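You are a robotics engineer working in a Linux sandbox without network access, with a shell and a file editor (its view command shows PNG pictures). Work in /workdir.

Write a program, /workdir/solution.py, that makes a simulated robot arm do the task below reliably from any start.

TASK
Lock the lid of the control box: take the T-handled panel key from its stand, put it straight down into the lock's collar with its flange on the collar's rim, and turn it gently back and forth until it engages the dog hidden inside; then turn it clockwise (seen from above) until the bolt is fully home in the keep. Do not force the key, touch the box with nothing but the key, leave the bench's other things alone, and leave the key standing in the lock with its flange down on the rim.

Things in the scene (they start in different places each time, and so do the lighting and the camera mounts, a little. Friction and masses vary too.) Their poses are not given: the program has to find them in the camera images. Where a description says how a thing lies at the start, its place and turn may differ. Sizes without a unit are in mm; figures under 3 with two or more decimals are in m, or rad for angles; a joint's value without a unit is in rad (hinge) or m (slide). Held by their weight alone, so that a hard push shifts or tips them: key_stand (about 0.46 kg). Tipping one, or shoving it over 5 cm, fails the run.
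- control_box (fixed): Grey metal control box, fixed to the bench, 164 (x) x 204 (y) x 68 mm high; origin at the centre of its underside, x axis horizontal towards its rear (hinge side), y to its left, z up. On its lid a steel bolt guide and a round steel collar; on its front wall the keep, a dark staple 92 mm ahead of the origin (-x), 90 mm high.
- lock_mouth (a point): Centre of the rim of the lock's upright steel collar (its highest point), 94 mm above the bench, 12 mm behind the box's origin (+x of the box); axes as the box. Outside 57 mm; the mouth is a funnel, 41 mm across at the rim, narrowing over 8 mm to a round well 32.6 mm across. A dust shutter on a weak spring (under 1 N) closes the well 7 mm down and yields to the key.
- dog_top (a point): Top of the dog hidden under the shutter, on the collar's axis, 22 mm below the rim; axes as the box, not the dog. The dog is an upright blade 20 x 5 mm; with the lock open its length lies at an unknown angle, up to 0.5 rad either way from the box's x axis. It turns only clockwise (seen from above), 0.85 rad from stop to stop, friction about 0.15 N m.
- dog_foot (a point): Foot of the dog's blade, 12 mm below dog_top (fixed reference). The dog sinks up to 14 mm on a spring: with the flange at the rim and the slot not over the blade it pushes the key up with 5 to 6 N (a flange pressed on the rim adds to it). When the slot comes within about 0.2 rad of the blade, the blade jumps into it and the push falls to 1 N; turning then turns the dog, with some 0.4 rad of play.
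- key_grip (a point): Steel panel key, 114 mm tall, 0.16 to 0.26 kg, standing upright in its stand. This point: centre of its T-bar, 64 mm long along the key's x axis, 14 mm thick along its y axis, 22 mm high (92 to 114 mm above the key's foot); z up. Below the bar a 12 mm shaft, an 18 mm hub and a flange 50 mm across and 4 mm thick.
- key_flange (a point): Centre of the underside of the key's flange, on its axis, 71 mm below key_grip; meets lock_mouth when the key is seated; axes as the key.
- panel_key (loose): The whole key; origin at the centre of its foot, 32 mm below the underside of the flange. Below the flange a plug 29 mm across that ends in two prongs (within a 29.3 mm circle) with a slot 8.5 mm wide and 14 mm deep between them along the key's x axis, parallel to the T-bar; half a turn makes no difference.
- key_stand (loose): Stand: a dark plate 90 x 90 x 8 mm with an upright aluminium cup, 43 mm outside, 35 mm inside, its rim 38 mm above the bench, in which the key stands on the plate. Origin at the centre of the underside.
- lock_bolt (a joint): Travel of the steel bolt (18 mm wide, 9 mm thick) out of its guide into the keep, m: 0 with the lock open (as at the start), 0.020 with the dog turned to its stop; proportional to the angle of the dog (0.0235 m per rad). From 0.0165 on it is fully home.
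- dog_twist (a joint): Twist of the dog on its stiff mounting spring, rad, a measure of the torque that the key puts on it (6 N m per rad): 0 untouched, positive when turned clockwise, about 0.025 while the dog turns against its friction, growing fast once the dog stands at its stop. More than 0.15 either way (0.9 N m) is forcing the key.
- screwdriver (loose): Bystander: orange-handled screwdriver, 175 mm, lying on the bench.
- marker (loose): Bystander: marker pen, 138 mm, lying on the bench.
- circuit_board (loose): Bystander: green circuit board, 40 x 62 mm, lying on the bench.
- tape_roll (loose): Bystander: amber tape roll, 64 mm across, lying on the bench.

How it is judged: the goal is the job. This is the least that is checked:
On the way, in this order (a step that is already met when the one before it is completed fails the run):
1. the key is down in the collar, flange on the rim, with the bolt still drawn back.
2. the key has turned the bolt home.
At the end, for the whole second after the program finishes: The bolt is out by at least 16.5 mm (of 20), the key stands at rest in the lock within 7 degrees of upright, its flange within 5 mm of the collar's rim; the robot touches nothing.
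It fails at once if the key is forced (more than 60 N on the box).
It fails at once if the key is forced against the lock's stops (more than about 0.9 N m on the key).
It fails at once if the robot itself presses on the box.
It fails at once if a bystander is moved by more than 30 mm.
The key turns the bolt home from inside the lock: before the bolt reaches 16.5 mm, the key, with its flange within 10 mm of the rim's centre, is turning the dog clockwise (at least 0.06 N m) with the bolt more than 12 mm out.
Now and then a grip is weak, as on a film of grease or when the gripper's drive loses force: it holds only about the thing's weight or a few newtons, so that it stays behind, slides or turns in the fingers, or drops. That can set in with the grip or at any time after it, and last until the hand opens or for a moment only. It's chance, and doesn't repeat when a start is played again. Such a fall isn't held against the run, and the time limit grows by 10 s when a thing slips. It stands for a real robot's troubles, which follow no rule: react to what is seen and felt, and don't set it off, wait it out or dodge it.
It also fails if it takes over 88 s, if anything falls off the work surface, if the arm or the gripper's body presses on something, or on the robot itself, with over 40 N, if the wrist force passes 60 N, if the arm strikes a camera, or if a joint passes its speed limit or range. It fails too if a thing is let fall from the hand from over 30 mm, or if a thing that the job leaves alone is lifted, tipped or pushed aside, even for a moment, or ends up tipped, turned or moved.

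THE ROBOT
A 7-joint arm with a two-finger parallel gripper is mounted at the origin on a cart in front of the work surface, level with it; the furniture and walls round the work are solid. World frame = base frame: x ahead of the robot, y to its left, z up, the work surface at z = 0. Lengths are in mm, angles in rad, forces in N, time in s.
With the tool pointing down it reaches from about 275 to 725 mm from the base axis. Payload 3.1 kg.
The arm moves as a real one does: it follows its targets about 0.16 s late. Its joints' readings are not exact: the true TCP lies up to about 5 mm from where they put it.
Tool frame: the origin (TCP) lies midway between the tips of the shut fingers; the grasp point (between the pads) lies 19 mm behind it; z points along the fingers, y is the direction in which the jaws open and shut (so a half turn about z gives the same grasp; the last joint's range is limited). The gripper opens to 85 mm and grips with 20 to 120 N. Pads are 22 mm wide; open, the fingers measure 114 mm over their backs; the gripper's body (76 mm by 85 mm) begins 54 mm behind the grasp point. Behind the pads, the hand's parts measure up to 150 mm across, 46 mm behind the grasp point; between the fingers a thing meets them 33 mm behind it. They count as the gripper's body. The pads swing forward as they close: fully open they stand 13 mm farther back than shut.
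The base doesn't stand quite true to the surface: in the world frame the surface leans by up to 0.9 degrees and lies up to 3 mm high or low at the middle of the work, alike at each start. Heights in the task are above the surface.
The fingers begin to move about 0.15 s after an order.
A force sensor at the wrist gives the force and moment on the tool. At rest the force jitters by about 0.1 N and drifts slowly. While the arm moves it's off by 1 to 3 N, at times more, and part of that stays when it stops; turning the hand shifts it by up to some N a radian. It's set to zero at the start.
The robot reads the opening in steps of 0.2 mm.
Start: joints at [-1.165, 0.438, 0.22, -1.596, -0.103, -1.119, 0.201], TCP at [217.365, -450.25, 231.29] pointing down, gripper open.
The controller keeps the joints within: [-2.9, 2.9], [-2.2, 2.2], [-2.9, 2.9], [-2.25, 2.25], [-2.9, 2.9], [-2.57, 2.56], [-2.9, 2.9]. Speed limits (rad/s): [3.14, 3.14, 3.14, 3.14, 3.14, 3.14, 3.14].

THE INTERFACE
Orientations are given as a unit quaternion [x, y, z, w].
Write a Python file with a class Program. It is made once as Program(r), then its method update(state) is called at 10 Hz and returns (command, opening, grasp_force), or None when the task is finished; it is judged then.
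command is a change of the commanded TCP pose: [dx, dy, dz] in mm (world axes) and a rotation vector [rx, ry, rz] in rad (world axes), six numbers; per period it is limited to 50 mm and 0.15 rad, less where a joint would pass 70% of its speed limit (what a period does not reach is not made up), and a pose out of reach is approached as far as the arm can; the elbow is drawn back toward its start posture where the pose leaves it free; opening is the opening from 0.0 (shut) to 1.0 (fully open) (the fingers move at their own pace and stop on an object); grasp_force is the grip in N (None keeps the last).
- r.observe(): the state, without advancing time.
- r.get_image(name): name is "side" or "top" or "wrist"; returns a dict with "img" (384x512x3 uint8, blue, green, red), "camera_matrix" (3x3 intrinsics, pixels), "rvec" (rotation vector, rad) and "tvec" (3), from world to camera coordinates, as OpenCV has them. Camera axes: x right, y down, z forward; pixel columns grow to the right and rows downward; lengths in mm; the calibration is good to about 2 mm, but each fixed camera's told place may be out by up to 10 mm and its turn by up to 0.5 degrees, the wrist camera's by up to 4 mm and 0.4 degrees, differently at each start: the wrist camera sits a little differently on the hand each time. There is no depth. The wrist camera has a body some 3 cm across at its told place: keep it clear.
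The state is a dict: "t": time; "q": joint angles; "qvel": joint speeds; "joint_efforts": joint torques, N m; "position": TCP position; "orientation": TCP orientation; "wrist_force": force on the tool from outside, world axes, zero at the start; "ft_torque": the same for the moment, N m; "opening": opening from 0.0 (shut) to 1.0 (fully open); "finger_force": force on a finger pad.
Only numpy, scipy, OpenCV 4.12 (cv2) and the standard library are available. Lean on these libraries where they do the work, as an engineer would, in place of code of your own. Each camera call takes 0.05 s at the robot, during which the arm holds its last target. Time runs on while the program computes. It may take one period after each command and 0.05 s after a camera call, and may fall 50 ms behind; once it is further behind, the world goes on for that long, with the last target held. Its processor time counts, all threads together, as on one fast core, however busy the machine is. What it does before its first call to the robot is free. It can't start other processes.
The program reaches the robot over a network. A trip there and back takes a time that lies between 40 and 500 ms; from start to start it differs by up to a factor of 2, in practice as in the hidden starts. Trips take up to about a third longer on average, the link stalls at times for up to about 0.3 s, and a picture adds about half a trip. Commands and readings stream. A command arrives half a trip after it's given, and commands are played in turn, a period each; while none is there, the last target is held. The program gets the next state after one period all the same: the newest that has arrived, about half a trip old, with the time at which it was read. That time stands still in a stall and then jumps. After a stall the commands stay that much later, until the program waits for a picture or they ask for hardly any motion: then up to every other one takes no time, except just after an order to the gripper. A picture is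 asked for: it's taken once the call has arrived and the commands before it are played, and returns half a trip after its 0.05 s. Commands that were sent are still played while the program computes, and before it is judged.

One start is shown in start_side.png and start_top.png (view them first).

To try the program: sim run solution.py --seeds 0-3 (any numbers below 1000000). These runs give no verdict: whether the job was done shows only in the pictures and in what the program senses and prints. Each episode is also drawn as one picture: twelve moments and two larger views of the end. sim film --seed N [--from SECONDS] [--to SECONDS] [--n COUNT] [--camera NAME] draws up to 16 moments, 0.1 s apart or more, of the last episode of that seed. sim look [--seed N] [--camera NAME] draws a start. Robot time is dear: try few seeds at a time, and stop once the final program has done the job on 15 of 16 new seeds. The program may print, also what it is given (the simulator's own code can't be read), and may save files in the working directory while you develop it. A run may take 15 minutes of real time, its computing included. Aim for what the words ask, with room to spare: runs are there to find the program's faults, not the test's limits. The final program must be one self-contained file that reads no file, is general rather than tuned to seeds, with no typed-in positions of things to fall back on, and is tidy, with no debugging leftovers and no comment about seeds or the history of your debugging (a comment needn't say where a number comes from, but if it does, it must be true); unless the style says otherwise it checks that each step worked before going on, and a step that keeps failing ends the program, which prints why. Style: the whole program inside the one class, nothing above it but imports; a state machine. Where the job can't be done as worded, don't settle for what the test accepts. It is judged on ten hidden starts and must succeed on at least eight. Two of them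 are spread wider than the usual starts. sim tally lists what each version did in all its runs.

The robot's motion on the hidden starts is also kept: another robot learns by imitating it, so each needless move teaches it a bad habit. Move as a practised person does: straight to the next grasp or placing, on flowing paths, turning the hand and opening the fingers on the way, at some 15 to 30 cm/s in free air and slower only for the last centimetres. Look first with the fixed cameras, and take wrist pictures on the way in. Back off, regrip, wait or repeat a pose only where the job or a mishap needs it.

View /workdir/start_side.png

View /workdir/start_top.png

```bash
cd /workdir; ls -la; sim --help; sim run --help; sim look --help; sim film --help; nproc; python3 -c "import cv2,scipy,numpy;print(cv2.__version__,scipy.__version__,numpy.__version__)"
```

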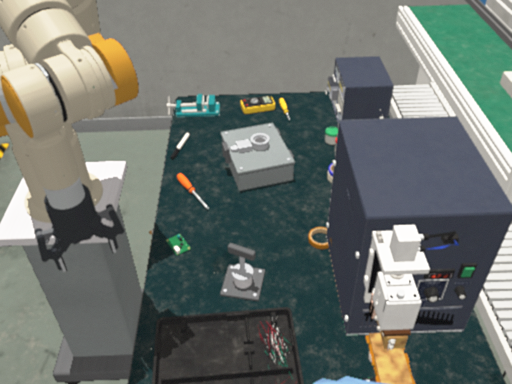

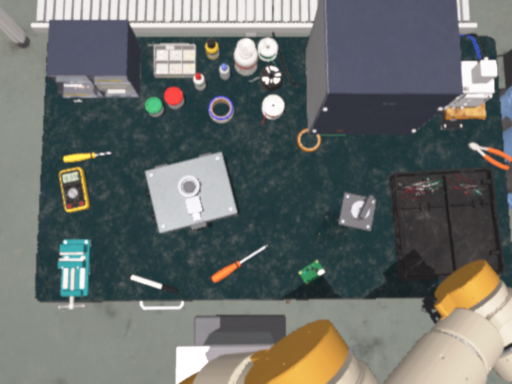

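```text
total 540
drwxr-xr-x  3 agent agent   4096 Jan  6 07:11 .
drwxr-xr-x 23 root  root    4096 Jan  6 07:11 ..
drwxr-xr-x  2 agent agent   4096 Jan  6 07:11 pics
-rw-r--r--  1 agent agent 289095 Jan  1  1970 start_side.png
-rw-r--r--  1 agent agent 245888 Jan  1  1970 start_top.png
usage: sim [-h] {run,look,film,tally} ...

positional arguments:
  {run,look,film,tally}

options:
  -h, --help            show this help message and exit
usage: sim run [-h] [--seeds SEEDS] [--film] program

positional arguments:
  program

options:
  -h, --help     show this help message and exit
  --seeds SEEDS
  --film
usage: sim look [-h] [--seed SEED] [--camera CAMERA]

options:
  -h, --help       show this help message and exit
  --seed SEED
  --camera CAMERA
usage: sim film [-h] [--seed SEED] [--from START] [--to STOP] [--n N]
                [--camera CAMERA]

options:
  -h, --help       show this help message and exit
  --seed SEED
  --from START
  --to STOP
  --n N
  --camera CAMERA
4
4.12.0 1.16.1 2.3.5
```

```bash
cd /workdir; for s in 1 2 3; do sim look --seed $s; done; sim look --seed 1 --camera wrist; ls -la pics; sim tally
```

```text
picture: /workdir/pics/look_1.png
picture: /workdir/pics/look_2.png
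picture: /workdir/pics/look_3.png
picture: /workdir/pics/look_4.png
total 1068
drwxr-xr-x 2 agent agent   4096 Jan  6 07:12 .
drwxr-xr-x 3 agent agent   4096 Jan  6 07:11 ..
-rw-r--r-- 1 agent agent 292771 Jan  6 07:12 look_1.png
-rw-r--r-- 1 agent agent 292394 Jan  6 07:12 look_2.png
-rw-r--r-- 1 agent agent 289307 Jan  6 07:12 look_3.png
-rw-r--r-- 1 agent agent 204023 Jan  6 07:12 look_4.png
no runs yet
```

View /workdir/pics/look_1.png

View /workdir/pics/look_2.png

View /workdir/pics/look_4.png

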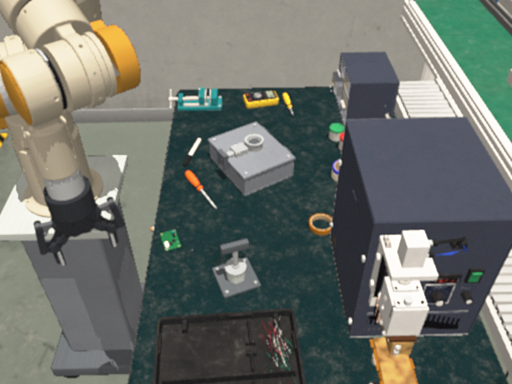

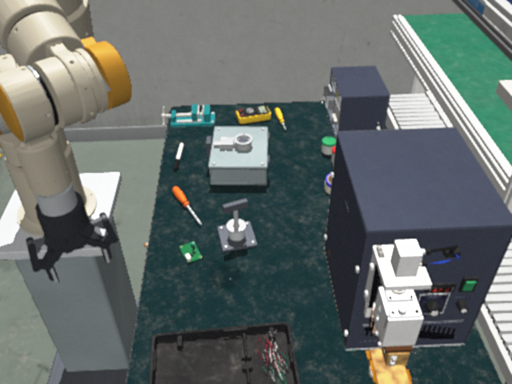

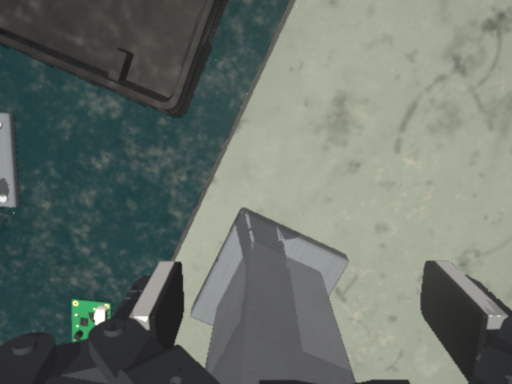

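```bash
cd /workdir; mkdir -p data; cat > probe.py <<'E'
import numpy as np, pickle, time, os
class Program:
    def __init__(s, r):
        s.r=r
    def update(s, st):
        d={'st':st}
        for n in ('top','side','wrist'):
            d[n]=s.r.get_image(n); print(n, s.r.observe()['t'])
        k=len(os.listdir('/workdir/data'))
        pickle.dump(d,open('/workdir/data/start_%d.pkl'%(int(abs(d['top']['tvec'].ravel()[0])*1000)),'wb'))
        print(int(abs(d['top']['tvec'].ravel()[0])*1000))
        print(st)
        for n in ('top','side','wrist'): print(n,{k:np.round(v,3).tolist() for k,v in d[n].items() if k!='img'})
        return None
E
time sim run probe.py --seeds 0-7; ls data pics
```

```text
seed 0: ran (2.02 s)
  peaks (forces smoothed over 0.04 s; joint_speed as a share of its limit): {'wrist_N': 0.3, 'joint_speed': 0.0}
  printed:
    top 0.175
    side 0.4083
    wrist 0.6667
    33444
    {'t': 0.0, 'q': array([-1.16450745,  0.44508539,  0.22061573, -1.59596252, -0.10169167,
           -1.11942601,  0.20131785]), 'qvel': array([-7.46956676e-03, -3.47601219e-03, -7.33077128e-03,  1.85370993e-03,
           -1.33830379e-03,  2.32956725e-03, -8.19496256e-06]), 'joint_efforts': array([-1.02223255e+00, -6.17719688e+01, -3.38719337e+00,  3.11374708e+01,
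           -1.86262161e+00, -6.77827758e-02,  8.32341168e-03]), 'position': array([ 217.73817451, -448.80913448,  227.51070409]), 'orientation': array([ 0.84710279, -0.53141441, -0.00281441, -0.00276829]), 'wrist_force': array([0., 0., 0.]), 'ft_torque': array([-0.00343315, -0.00222069, -0.005164  ]), 'finger_force': 0.0, 'opening': 1.0010655737704917}
    top {'camera_matrix': [[518.879, 0.0, 257.422], [0.0, 518.879, 193.086], [0.0, 0.0, 1.0]], 'rvec': [2.146, -2.149, 0.126], 'tvec': [-33.445, 560.584, 1336.251]}
    side {'camera_matrix': [[502.665, 0.0, 252.263], [0.0, 502.665, 180.921], [0.0, 0.0, 1.0]], 'rvec': [2.246, -0.067, -0.003], 'tvec': [-528.883, 61.556, 1399.66]}
    wrist {'camera_matrix': [[398.416, 0.0, 259.82], [0.0, 398.416, 192.963], [0.0, 0.0, 1.0]], 'rvec': [-0.681, 2.976, 0.42], 'tvec': [19.393, 445.087, 511.769]}
seed 1: ran (1.95 s)
  peaks (forces smoothed over 0.04 s; joint_speed as a share of its limit): {'wrist_N': 0.3, 'joint_speed': 0.0}
  printed:
    top 0.1583
    side 0.3833
    wrist 0.5917
    35870
    {'t': 0.0, 'q': array([-1.16449543,  0.44509641,  0.22059897, -1.59597448, -0.10168828,
           -1.11939422,  0.2012941 ]), 'qvel': array([-0.00723073, -0.00286945, -0.00421469,  0.00326665, -0.00113328,
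            0.00108982,  0.00045973]), 'joint_efforts': array([-1.02103176e+00, -6.17630338e+01, -3.38289797e+00,  3.11481069e+01,
           -1.85466239e+00, -6.43510983e-02,  8.18351313e-03]), 'position': array([ 217.73917818, -448.81042093,  227.5021163 ]), 'orientation': array([ 0.84710816, -0.53140587, -0.00281101, -0.00276667]), 'wrist_force': array([0., 0., 0.]), 'ft_torque': array([ 0.00509589, -0.01165915,  0.00344948]), 'finger_force': 0.0, 'opening': 1.0010655737704917}
    top {'camera_matrix': [[518.879, 0.0, 257.422], [0.0, 518.879, 193.086], [0.0, 0.0, 1.0]], 'rvec': [2.139, -2.182, 0.102], 'tvec': [-35.871, 522.807, 1342.287]}
    side {'camera_matrix': [[502.665, 0.0, 252.263], [0.0, 502.665, 180.921], [0.0, 0.0, 1.0]], 'rvec': [2.279, -0.038, -0.002], 'tvec': [-534.456, 24.918, 1417.402]}
    wrist {'camera_matrix': [[398.416, 0.0, 259.82], [0.0, 398.416, 192.963], [0.0, 0.0, 1.0]], 'rvec': [-0.681, 2.976, 0.42], 'tvec': [19.403, 445.124, 511.77]}
seed 2: ran (2.08 s)
  peaks (forces smoothed over 0.04 s; joint_speed as a share of its limit): {'wrist_N': 0.3, 'joint_speed': 0.0}
  printed:
    top 0.2333
    side 0.4667
    wrist 0.725
    27921
    {'t': 0.0, 'q': array([-1.16447926,  0.44509682,  0.2206067 , -1.59596364, -0.10170135,
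           -1.11938458,  0.20130211]), 'qvel': array([-4.81815512e-03, -2.21779622e-03, -4.99932992e-03,  6.63001376e-04,
           -1.33490744e-03,  2.56447307e-04, -4.51417483e-05]), 'joint_efforts': array([-1.02239374e+00, -6.17712351e+01, -3.39625208e+00,  3.11373733e+01,
           -1.86017376e+00, -6.71763681e-02, -1.34123608e-03]), 'position': array([ 217.7521144 , -448.81618725,  227.50558494]), 'orientation': array([ 0.84711348, -0.53139748, -0.00280287, -0.0027588 ]), 'wrist_force': array([0., 0., 0.]), 'ft_torque': array([ 0.00128338,  0.00669548, -0.00364661]), 'finger_force': 0.0, 'opening': 1.0010655737704917}
    top {'camera_matrix': [[518.879, 0.0, 257.422], [0.0, 518.879, 193.086], [0.0, 0.0, 1.0]], 'rvec': [2.111, -2.178, 0.116], 'tvec': [-27.922, 547.443, 1364.967]}
    side {'camera_matrix': [[502.665, 0.0, 252.263], [0.0, 502.665, 180.921], [0.0, 0.0, 1.0]], 'rvec': [2.237, -0.052, 0.006], 'tvec': [-554.351, 83.627, 1408.871]}
    wrist {'camera_matrix': [[398.416, 0.0, 259.82], [0.0, 398.416, 192.963], [0.0, 0.0, 1.0]], 'rvec': [-0.681, 2.976, 0.42], 'tvec': [19.416, 445.128, 511.768]}
seed 3: ran (2.26 s)
  peaks (forces smoothed over 0.04 s; joint_speed as a share of its limit): {'wrist_N': 0.3, 'joint_speed': 0.0}
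  printed:
    top 0.2417
    side 0.525
    wrist 0.875
    42667
    {'t': 0.0, 'q': array([-1.16449091,  0.44509466,  0.2205947 , -1.59596501, -0.10167211,
           -1.11940056,  0.2013059 ]), 'qvel': array([-0.0056707 , -0.00189545, -0.00630044,  0.00104328, -0.0021262 ,
           -0.0011437 , -0.00025813]), 'joint_efforts': array([-1.01332236e+00, -6.17674195e+01, -3.39158720e+00,  3.11292133e+01,
           -1.86040605e+00, -6.19902523e-02,  1.00482921e-02]), 'position': array([ 217.74409364, -448.8087834 ,  227.50489418]), 'orientation': array([ 0.84710308, -0.53141397, -0.00280691, -0.00277146]), 'wrist_force': array([0., 0., 0.]), 'ft_torque': array([-0.00339153, -0.00471484, -0.00720982]), 'finger_force': 0.0, 'opening': 1.0010655737704917}
    top {'camera_matrix': [[518.879, 0.0, 257.422], [0.0, 518.879, 193.086], [0.0, 0.0, 1.0]], 'rvec': [2.141, -2.169, 0.105], 'tvec': [-42.668, 540.179, 1365.305]}
    side {'camera_matrix': [[502.665, 0.0, 252.263], [0.0, 502.665, 180.921], [0.0, 0.0, 1.0]], 'rvec': [2.259, -0.026, 0.039], 'tvec': [-552.883, 34.223, 1401.442]}
    wrist {'camera_matrix': [[398.416, 0.0, 259.82], [0.0, 398.416, 192.963], [0.0, 0.0, 1.0]], 'rvec': [-0.681, 2.976, 0.42], 'tvec': [19.399, 445.099, 511.77]}
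seed 4: ran (2.04 s)
  peaks (forces smoothed over 0.04 s; joint_speed as a share of its limit): {'wrist_N': 0.3, 'joint_speed': 0.0}
  printed:
    top 0.2
    side 0.4583
    wrist 0.6833
    34829
    {'t': 0.0, 'q': array([-1.1644926 ,  0.44509691,  0.2206033 , -1.59595537, -0.10168577,
           -1.11940137,  0.20127982]), 'qvel': array([-0.00630852, -0.00352488, -0.00672794,  0.00223891, -0.00149979,
           -0.0004771 , -0.00026237]), 'joint_efforts': array([-1.01918725e+00, -6.17784663e+01, -3.39485235e+00,  3.11390119e+01,
           -1.86447071e+00, -5.54135827e-02, -3.50574601e-03]), 'position': array([ 217.74661479, -448.81472074,  227.50712027]), 'orientation': array([ 0.84711301, -0.53139819, -0.00280489, -0.00276616]), 'wrist_force': array([0., 0., 0.]), 'ft_torque': array([ 0.01339164, -0.00961843,  0.01438109]), 'finger_force': 0.0, 'opening': 1.0010655737704917}
    top {'camera_matrix': [[518.879, 0.0, 257.422], [0.0, 518.879, 193.086], [0.0, 0.0, 1.0]], 'rvec': [2.109, -2.187, 0.133], 'tvec': [-34.829, 560.865, 1322.384]}
    side {'camera_matrix': [[502.665, 0.0, 252.263], [0.0, 502.665, 180.921], [0.0, 0.0, 1.0]], 'rvec': [2.26, -0.026, 0.027], 'tvec': [-547.896, 42.858, 1408.327]}
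    wrist {'camera_matrix': [[398.416, 0.0, 259.82], [0.0, 398.416, 192.963], [0.0, 0.0, 1.0]], 'rvec': [-0.681, 2.976, 0.42], 'tvec': [19.403, 445.121, 511.769]}
seed 5: ran (2.13 s)
  peaks (forces smoothed over 0.04 s; joint_speed as a share of its limit): {'wrist_N': 0.3, 'joint_speed': 0.0}
  printed:
    top 0.1167
    side 0.525
    wrist 0.7667
    37254
    {'t': 0.0, 'q': array([-1.16449001,  0.44508417,  0.22060018, -1.59598333, -0.10168349,
           -1.11941647,  0.20127618]), 'qvel': array([-0.00663739, -0.00424737, -0.00548146,  0.00182825, -0.00140627,
           -0.00220987, -0.00120932]), 'joint_efforts': array([-1.01546047e+00, -6.17806364e+01, -3.38666325e+00,  3.11251006e+01,
           -1.86608306e+00, -6.93953683e-02,  1.19696624e-02]), 'position': array([ 217.73686639, -448.79944948,  227.50532325]), 'orientation': array([ 0.8471143 , -0.53139603, -0.00281952, -0.00277108]), 'wrist_force': array([0., 0., 0.]), 'ft_torque': array([-0.00113175,  0.00302933,  0.00485605]), 'finger_force': 0.0, 'opening': 1.0010655737704917}
    top {'camera_matrix': [[518.879, 0.0, 257.422], [0.0, 518.879, 193.086], [0.0, 0.0, 1.0]], 'rvec': [2.118, -2.168, 0.136], 'tvec': [-37.254, 549.364, 1353.201]}
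    side {'camera_matrix': [[502.665, 0.0, 252.263], [0.0, 502.665, 180.921], [0.0, 0.0, 1.0]], 'rvec': [2.238, -0.028, -0.012], 'tvec': [-527.794, 65.592, 1421.818]}
    wrist {'camera_matrix': [[398.416, 0.0, 259.82], [0.0, 398.416, 192.963], [0.0, 0.0, 1.0]], 'rvec': [-0.681, 2.976, 0.42], 'tvec': [19.41, 445.114, 511.767]}
seed 6: ran (1.95 s)
  peaks (forces smoothed over 0.04 s; joint_speed as a share of its limit): {'wrist_N': 0.3, 'joint_speed': 0.0}
  printed:
    top 0.1667
    side 0.3833
    wrist 0.5917
    70482
    {'t': 0.0, 'q': array([-1.16450853,  0.4450822 ,  0.22059975, -1.59597016, -0.10170535,
           -1.11938666,  0.20129697]), 'qvel': array([-0.00572862, -0.00365274, -0.00649932,  0.00235972, -0.00179377,
           -0.00057689, -0.00010769]), 'joint_efforts': array([-1.01160991e+00, -6.17634968e+01, -3.38681205e+00,  3.11390736e+01,
           -1.87003122e+00, -6.25963907e-02,  1.94524932e-03]), 'position': array([ 217.73318113, -448.82278862,  227.51152224]), 'orientation': array([ 0.84710604, -0.53140937, -0.00280223, -0.00275343]), 'wrist_force': array([0., 0., 0.]), 'ft_torque': array([0.00589157, 0.00214401, 0.00273255]), 'finger_force': 0.0, 'opening': 1.0010655737704917}
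    top {'camera_matrix': [[518.879, 0.0, 257.422], [0.0, 518.879, 193.086], [0.0, 0.0, 1.0]], 'rvec': [2.175, -2.122, 0.117], 'tvec': [-70.483, 534.298, 1364.063]}
    side {'camera_matrix': [[502.665, 0.0, 252.263], [0.0, 502.665, 180.921], [0.0, 0.0, 1.0]], 'rvec': [2.251, -0.039, 0.024], 'tvec': [-545.464, 59.798, 1413.151]}
    wrist {'camera_matrix': [[398.416, 0.0, 259.82], [0.0, 398.416, 192.963], [0.0, 0.0, 1.0]], 'rvec': [-0.681, 2.976, 0.42], 'tvec': [19.403, 445.124, 511.77]}
seed 7: ran (2.02 s)
  peaks (forces smoothed over 0.04 s; joint_speed as a share of its limit): {'wrist_N': 0.3, 'joint_speed': 0.0}
  printed:
    top 0.175
    side 0.425
    wrist 0.6583
    63782
    {'t': 0.0, 'q': array([-1.16450413,  0.44509732,  0.22059719, -1.59598795, -0.10168568,
           -1.11941258,  0.20129634]), 'qvel': array([-0.00576236, -0.00265622, -0.0046378 ,  0.00091767, -0.00152434,
            0.00048904, -0.00087399]), 'joint_efforts': array([-1.00389875e+00, -6.17774307e+01, -3.40167238e+00,  3.11473420e+01,
           -1.86512766e+00, -7.73888439e-02,  8.98011748e-03]), 'position': array([ 217.72743292, -448.80085603,  227.49767923]), 'orientation': array([ 0.84710481, -0.5314111 , -0.00282594, -0.00277358]), 'wrist_force': array([0., 0., 0.]), 'ft_torque': array([-0.00719168,  0.00481616,  0.01304729]), 'finger_force': 0.0, 'opening': 1.0010655737704917}
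    top {'camera_matrix': [[518.879, 0.0, 257.422], [0.0, 518.879, 193.086], [0.0, 0.0, 1.0]], 'rvec': [2.152, -2.18, 0.139], 'tvec': [-63.783, 537.113, 1333.147]}
    side {'camera_matrix': [[502.665, 0.0, 252.263], [0.0, 502.665, 180.921], [0.0, 0.0, 1.0]], 'rvec': [2.231, -0.012, 0.024], 'tvec': [-532.079, 44.409, 1410.033]}
    wrist {'camera_matrix': [[398.416, 0.0, 259.82], [0.0, 398.416, 192.963], [0.0, 0.0, 1.0]], 'rvec': [-0.681, 2.976, 0.42], 'tvec': [19.401, 445.106, 511.771]}
8 run
data:
start_27921.pkl
start_33444.pkl
start_34829.pkl
start_35870.pkl
start_37254.pkl
start_42667.pkl
start_63782.pkl
start_70482.pkl

pics:
look_1.png
look_2.png
look_3.png
look_4.png

real	0m10.764s
user	0m0.024s
sys	0m0.004s
```

```bash
cd /workdir; i=0; for k in 33444 35870 27921 42667 34829 37254 70482 63782; do mv data/start_$k.pkl data/s$i.pkl; i=$((i+1)); done
cat > v.py <<'E'
import pickle,cv2,numpy as np
from scipy.spatial.transform import Rotation as R
D=[pickle.load(open(f'data/s{i}.pkl','rb')) for i in range(8)]
cv2.imwrite('pics/a.png',np.vstack([np.hstack([d['top']['img'] for d in D[i:i+3]]) for i in (0,3,5)]))
d=D[0]
for n in('top','side','wrist'):
    Rc=cv2.Rodrigues(d[n]['rvec'])[0];C=-Rc.T@d[n]['tvec'].ravel();print(n,C,Rc)
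Rt=R.from_quat(d['st']['orientation']).as_matrix();print(Rt)
print(Rt.T@(C-d['st']['position']),Rt.T@Rc.T)
E
python3 v.py
```

View /workdir/pics/a.png

```text
top [ 381.46508637  -52.49369753 1397.37878035] [[-2.24305972e-04 -9.99907938e-01 -1.35670756e-02]
 [-9.91454224e-01  1.99225978e-03 -1.30439847e-01]
 [ 1.30454867e-01  1.34218760e-02 -9.91363395e-01]]
side [  500.98772256 -1078.46336183   910.21013374] [[ 0.99853085 -0.04791085 -0.02531173]
 [-0.04971171 -0.62411475 -0.77974965]
 [ 0.02156104  0.77986238 -0.62557957]]
wrist [ 263.93338051 -504.58968709  368.93658727] [[-0.90059859 -0.43464313 -0.00274247]
 [-0.41841036  0.86522041  0.27627235]
 [-0.11770703  0.24995797 -0.96107547]]
[[ 0.4351816  -0.90034085 -0.00182596]
 [-0.90030968 -0.43518212  0.00768129]
 [-0.0077104  -0.00169882 -0.99996883]]
[  69.23262461  -17.55698937 -141.93429238] [[-5.89377557e-04 -9.63180975e-01 -2.68853236e-01]
 [ 9.99999277e-01 -2.85857130e-04 -1.16809076e-03]
 [ 1.04822918e-03 -2.68853730e-01  9.63180447e-01]]
```

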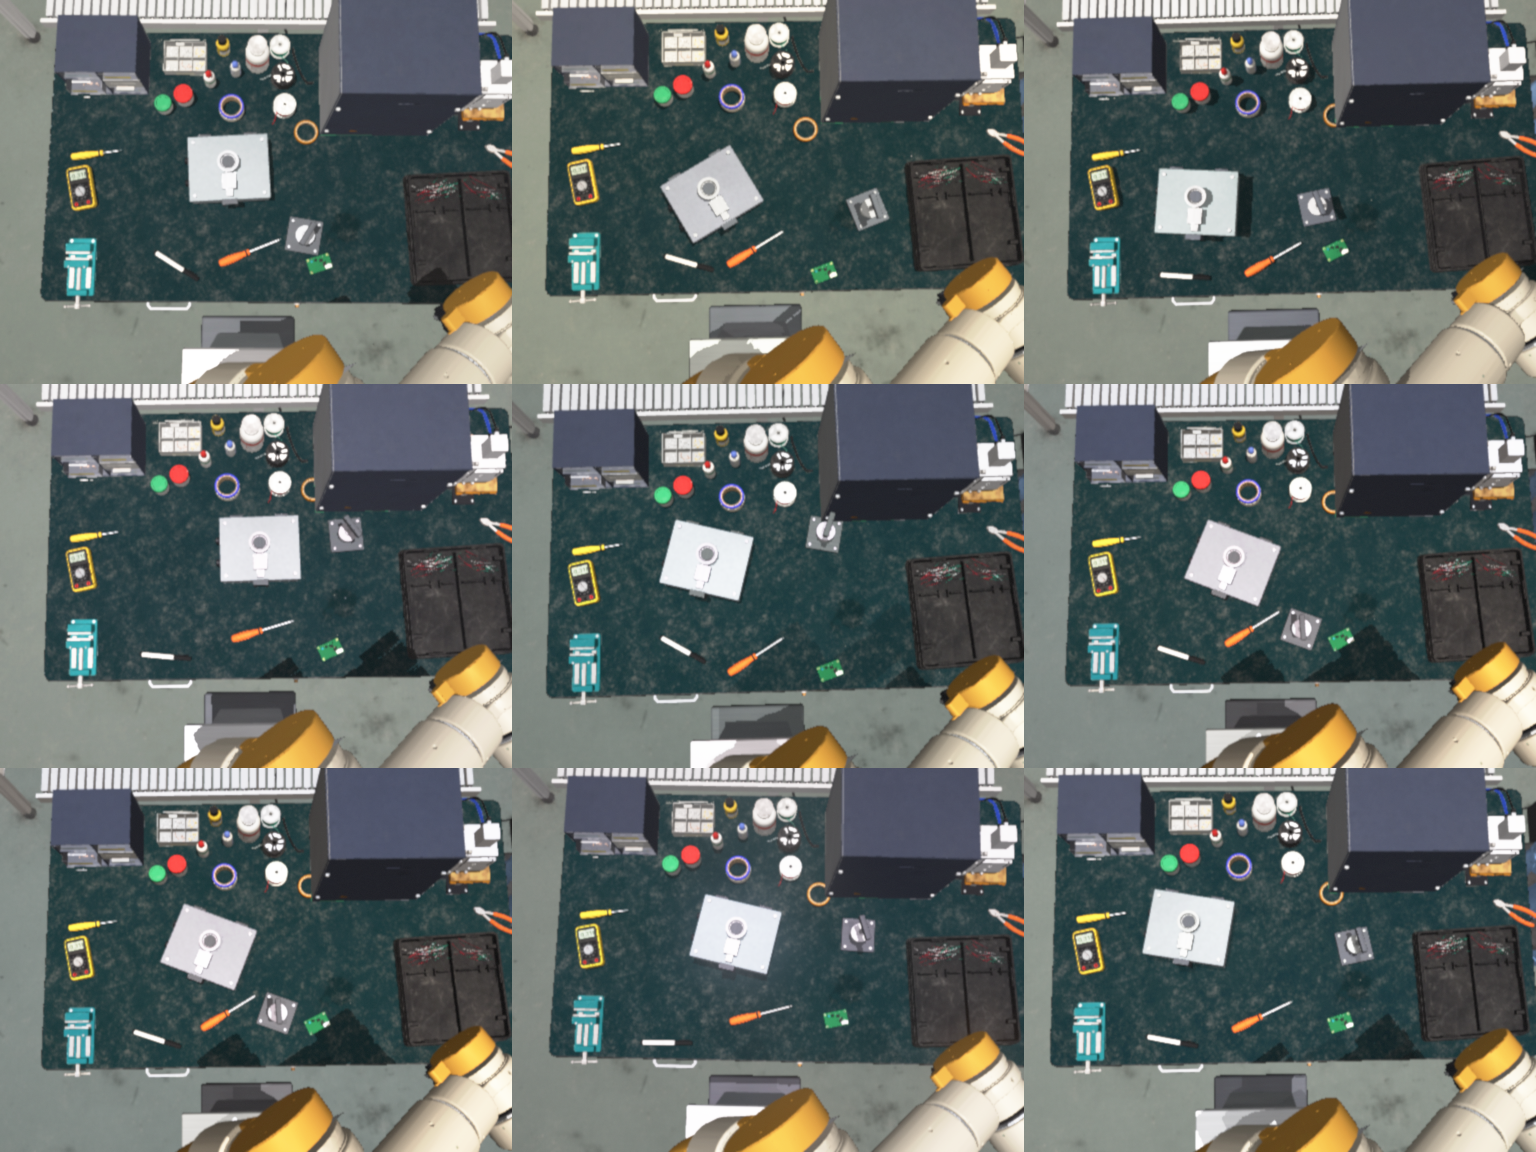

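```bash
cd /workdir; cat > lib.py <<'E'
import pickle,cv2,numpy as np
from scipy.spatial.transform import Rotation as R
def cam(s):
    Rc=cv2.Rodrigues(np.asarray(s['rvec'],float))[0];return s['camera_matrix'],Rc,np.asarray(s['tvec']).ravel()
def bp(s,uv,z):
    K,Rc,t=cam(s);C=-Rc.T@t;d=Rc.T@np.linalg.inv(K)@np.r_[uv,1];return C+d*(z-C[2])/d[2]
def pj(s,P):
    K,Rc,t=cam(s);p=(np.atleast_2d(P)@Rc.T+t)@K.T;return p[:,:2]/p[:,2:]
E
cat > v.py <<'E'
from lib import *
D=[pickle.load(open(f'data/s{i}.pkl','rb')) for i in range(8)]
uv=[(304,235),(355,209),(293,207),(346,150),(311,149),(277,244),(345,167),(330,177)]
rows=[]
for d,u in zip(D,uv):
    P=bp(d['top'],u,8);print(P)
    t=[]
    for n in('top','side'):
        c=pj(d[n],P+[0,0,40])[0].astype(int)
        t.append(cv2.resize(d[n]['img'][c[1]-36:c[1]+36,c[0]-36:c[0]+36],None,fx=5,fy=5,interpolation=cv2.INTER_CUBIC))
    rows.append(np.hstack(t))
cv2.imwrite('pics/a.png',np.vstack([np.hstack(rows[i:i+2]) for i in (0,2,4,6)]))
d=D[0]
for u in [(322,134),(432,133)]: print(bp(d['top'],u,0))
for z in (300,350,400,450):print(z,bp(d['top'],(338,92),z),bp(d['top'],(478,93),z))
cv2.imwrite('pics/b.png',np.hstack([cv2.resize(D[4][n]['img'],None,fx=2,fy=2,interpolation=cv2.INTER_CUBIC) for n in('top','side')]))
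E
python3 v.py
```

View /workdir/pics/a.png

View /workdir/pics/b.png

```text
[ 451.1999575  -158.00261291    8.        ]
[ 476.15846823 -304.95754414    8.        ]
[ 508.21463961 -140.75211927    8.        ]
[ 657.94954087 -294.67003516    8.        ]
[ 677.95169706 -203.89177065    8.        ]
[412.43375285 -99.54543708   8.        ]
[ 617.00463276 -296.14694517    8.        ]
[ 580.13803958 -267.09550863    8.        ]
[ 729.06350886 -211.41857423    0.        ]
[ 730.78782055 -513.00105221    0.        ]
300 [ 748.26252984 -213.74120862  300.        ] [ 744.56062718 -517.68494136  300.        ]
350 [ 731.55009426 -206.39426908  350.        ] [ 728.01686183 -496.48937734  350.        ]
400 [ 714.83765868 -199.04732953  400.        ] [ 711.47309649 -475.29381332  400.        ]
450 [ 698.1252231  -191.70038999  450.        ] [ 694.92933114 -454.0982493   450.        ]
```

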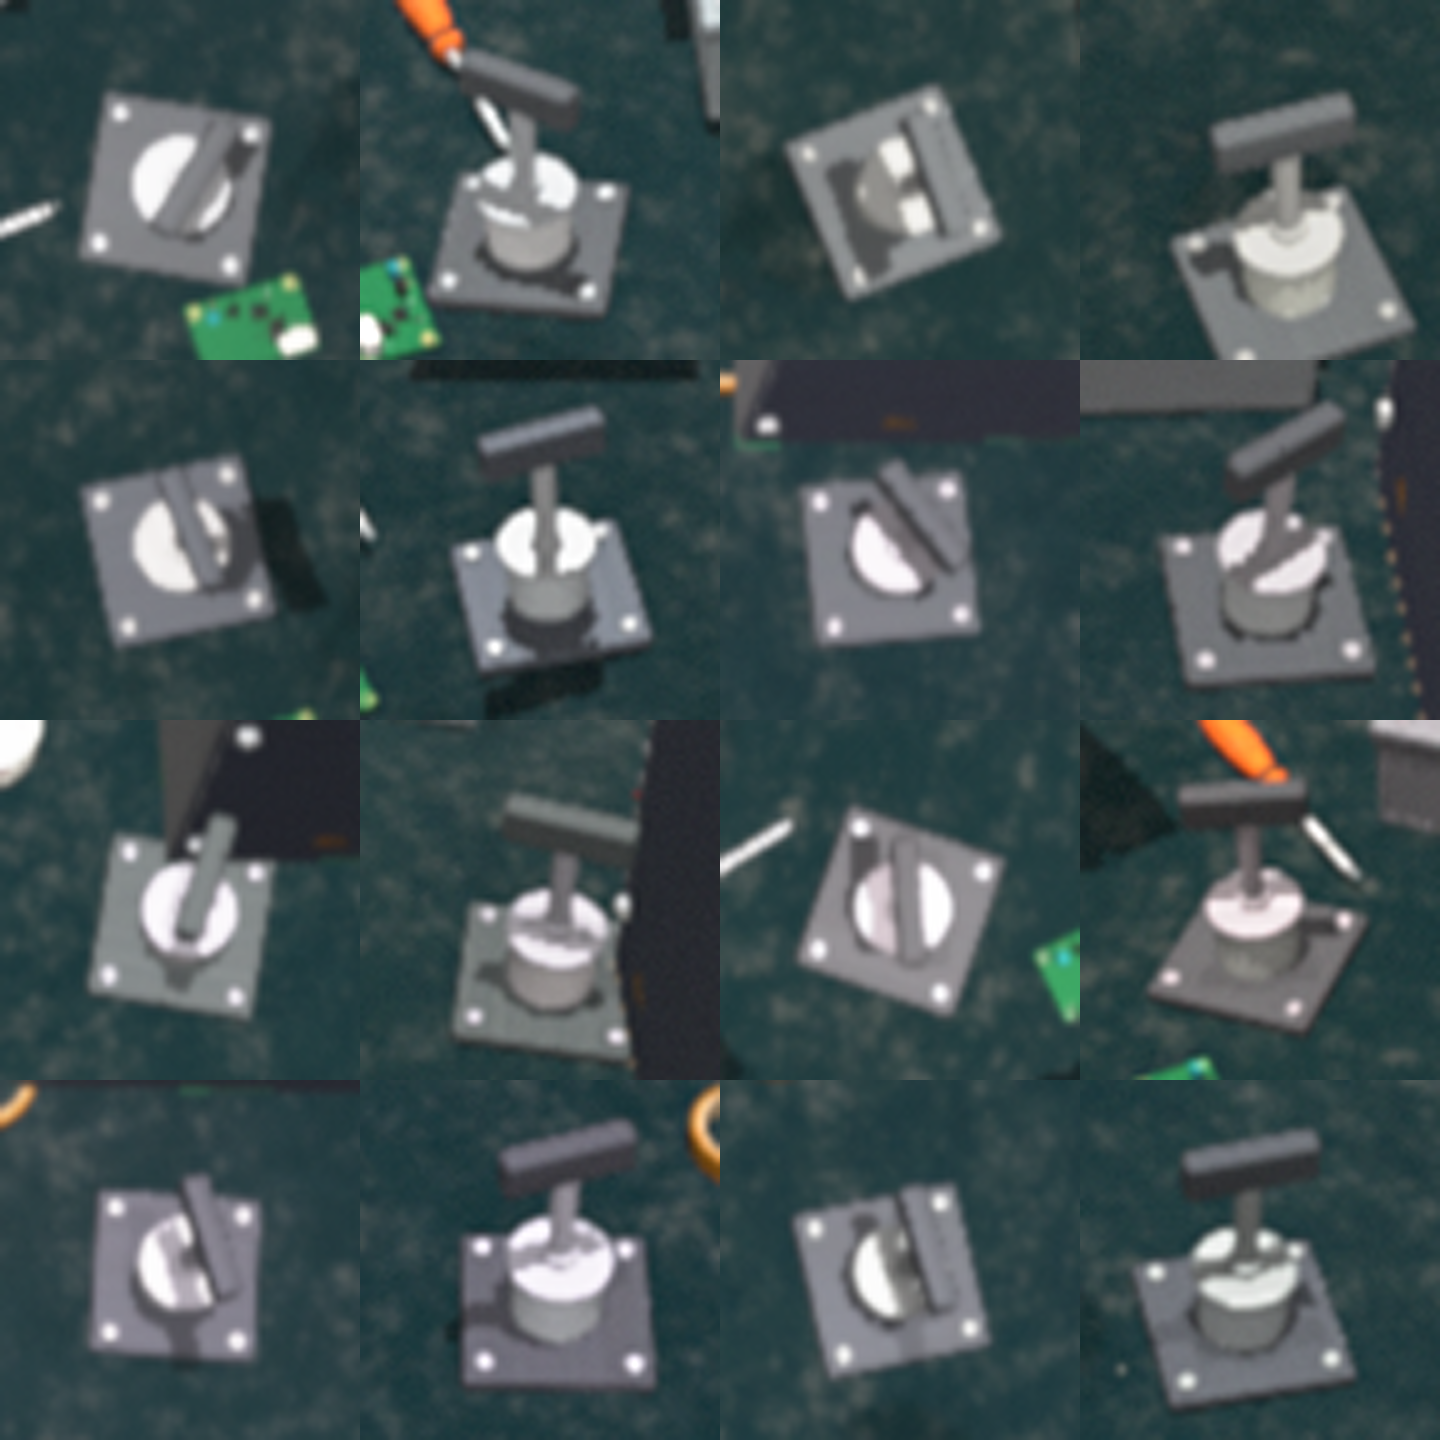

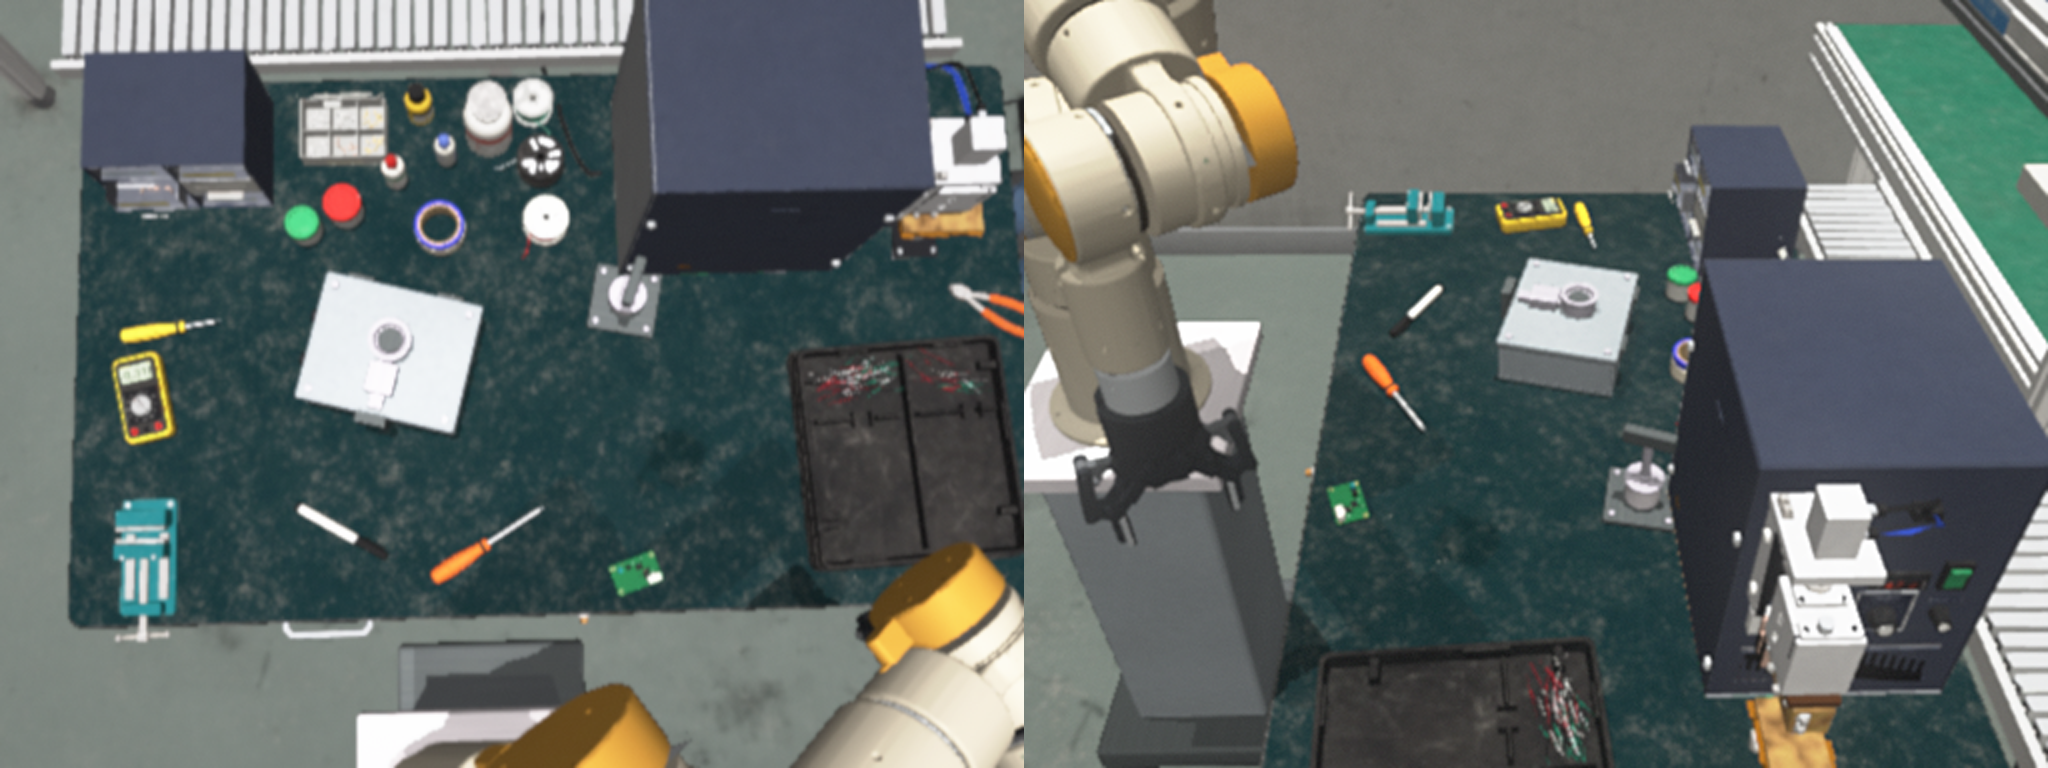

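```bash
cd /workdir; cat > v.py <<'E'
from lib import *
D=[pickle.load(open(f'data/s{i}.pkl','rb')) for i in range(8)]
rows=[]
for d in D[:4]:
    s=d['wrist'];st=d['st'];Rt=R.from_quat(st['orientation']).as_matrix()
    im=cv2.resize(s['img'],None,fx=3,fy=3,interpolation=cv2.INTER_CUBIC)
    for y in(-42.5,42.5):
        for x in(-11,11):
            for z in(-13,-50.5):
                u=pj(s,st['position']+Rt@[x,y,z])[0]
                cv2.circle(im,tuple(((u+.5)*3-.5).round().astype(int)),2,(0,0,255),-1)
    rows.append(im[720:])
cv2.imwrite('pics/a.png',np.vstack(rows))
E
python3 v.py
```

View /workdir/pics/a.png

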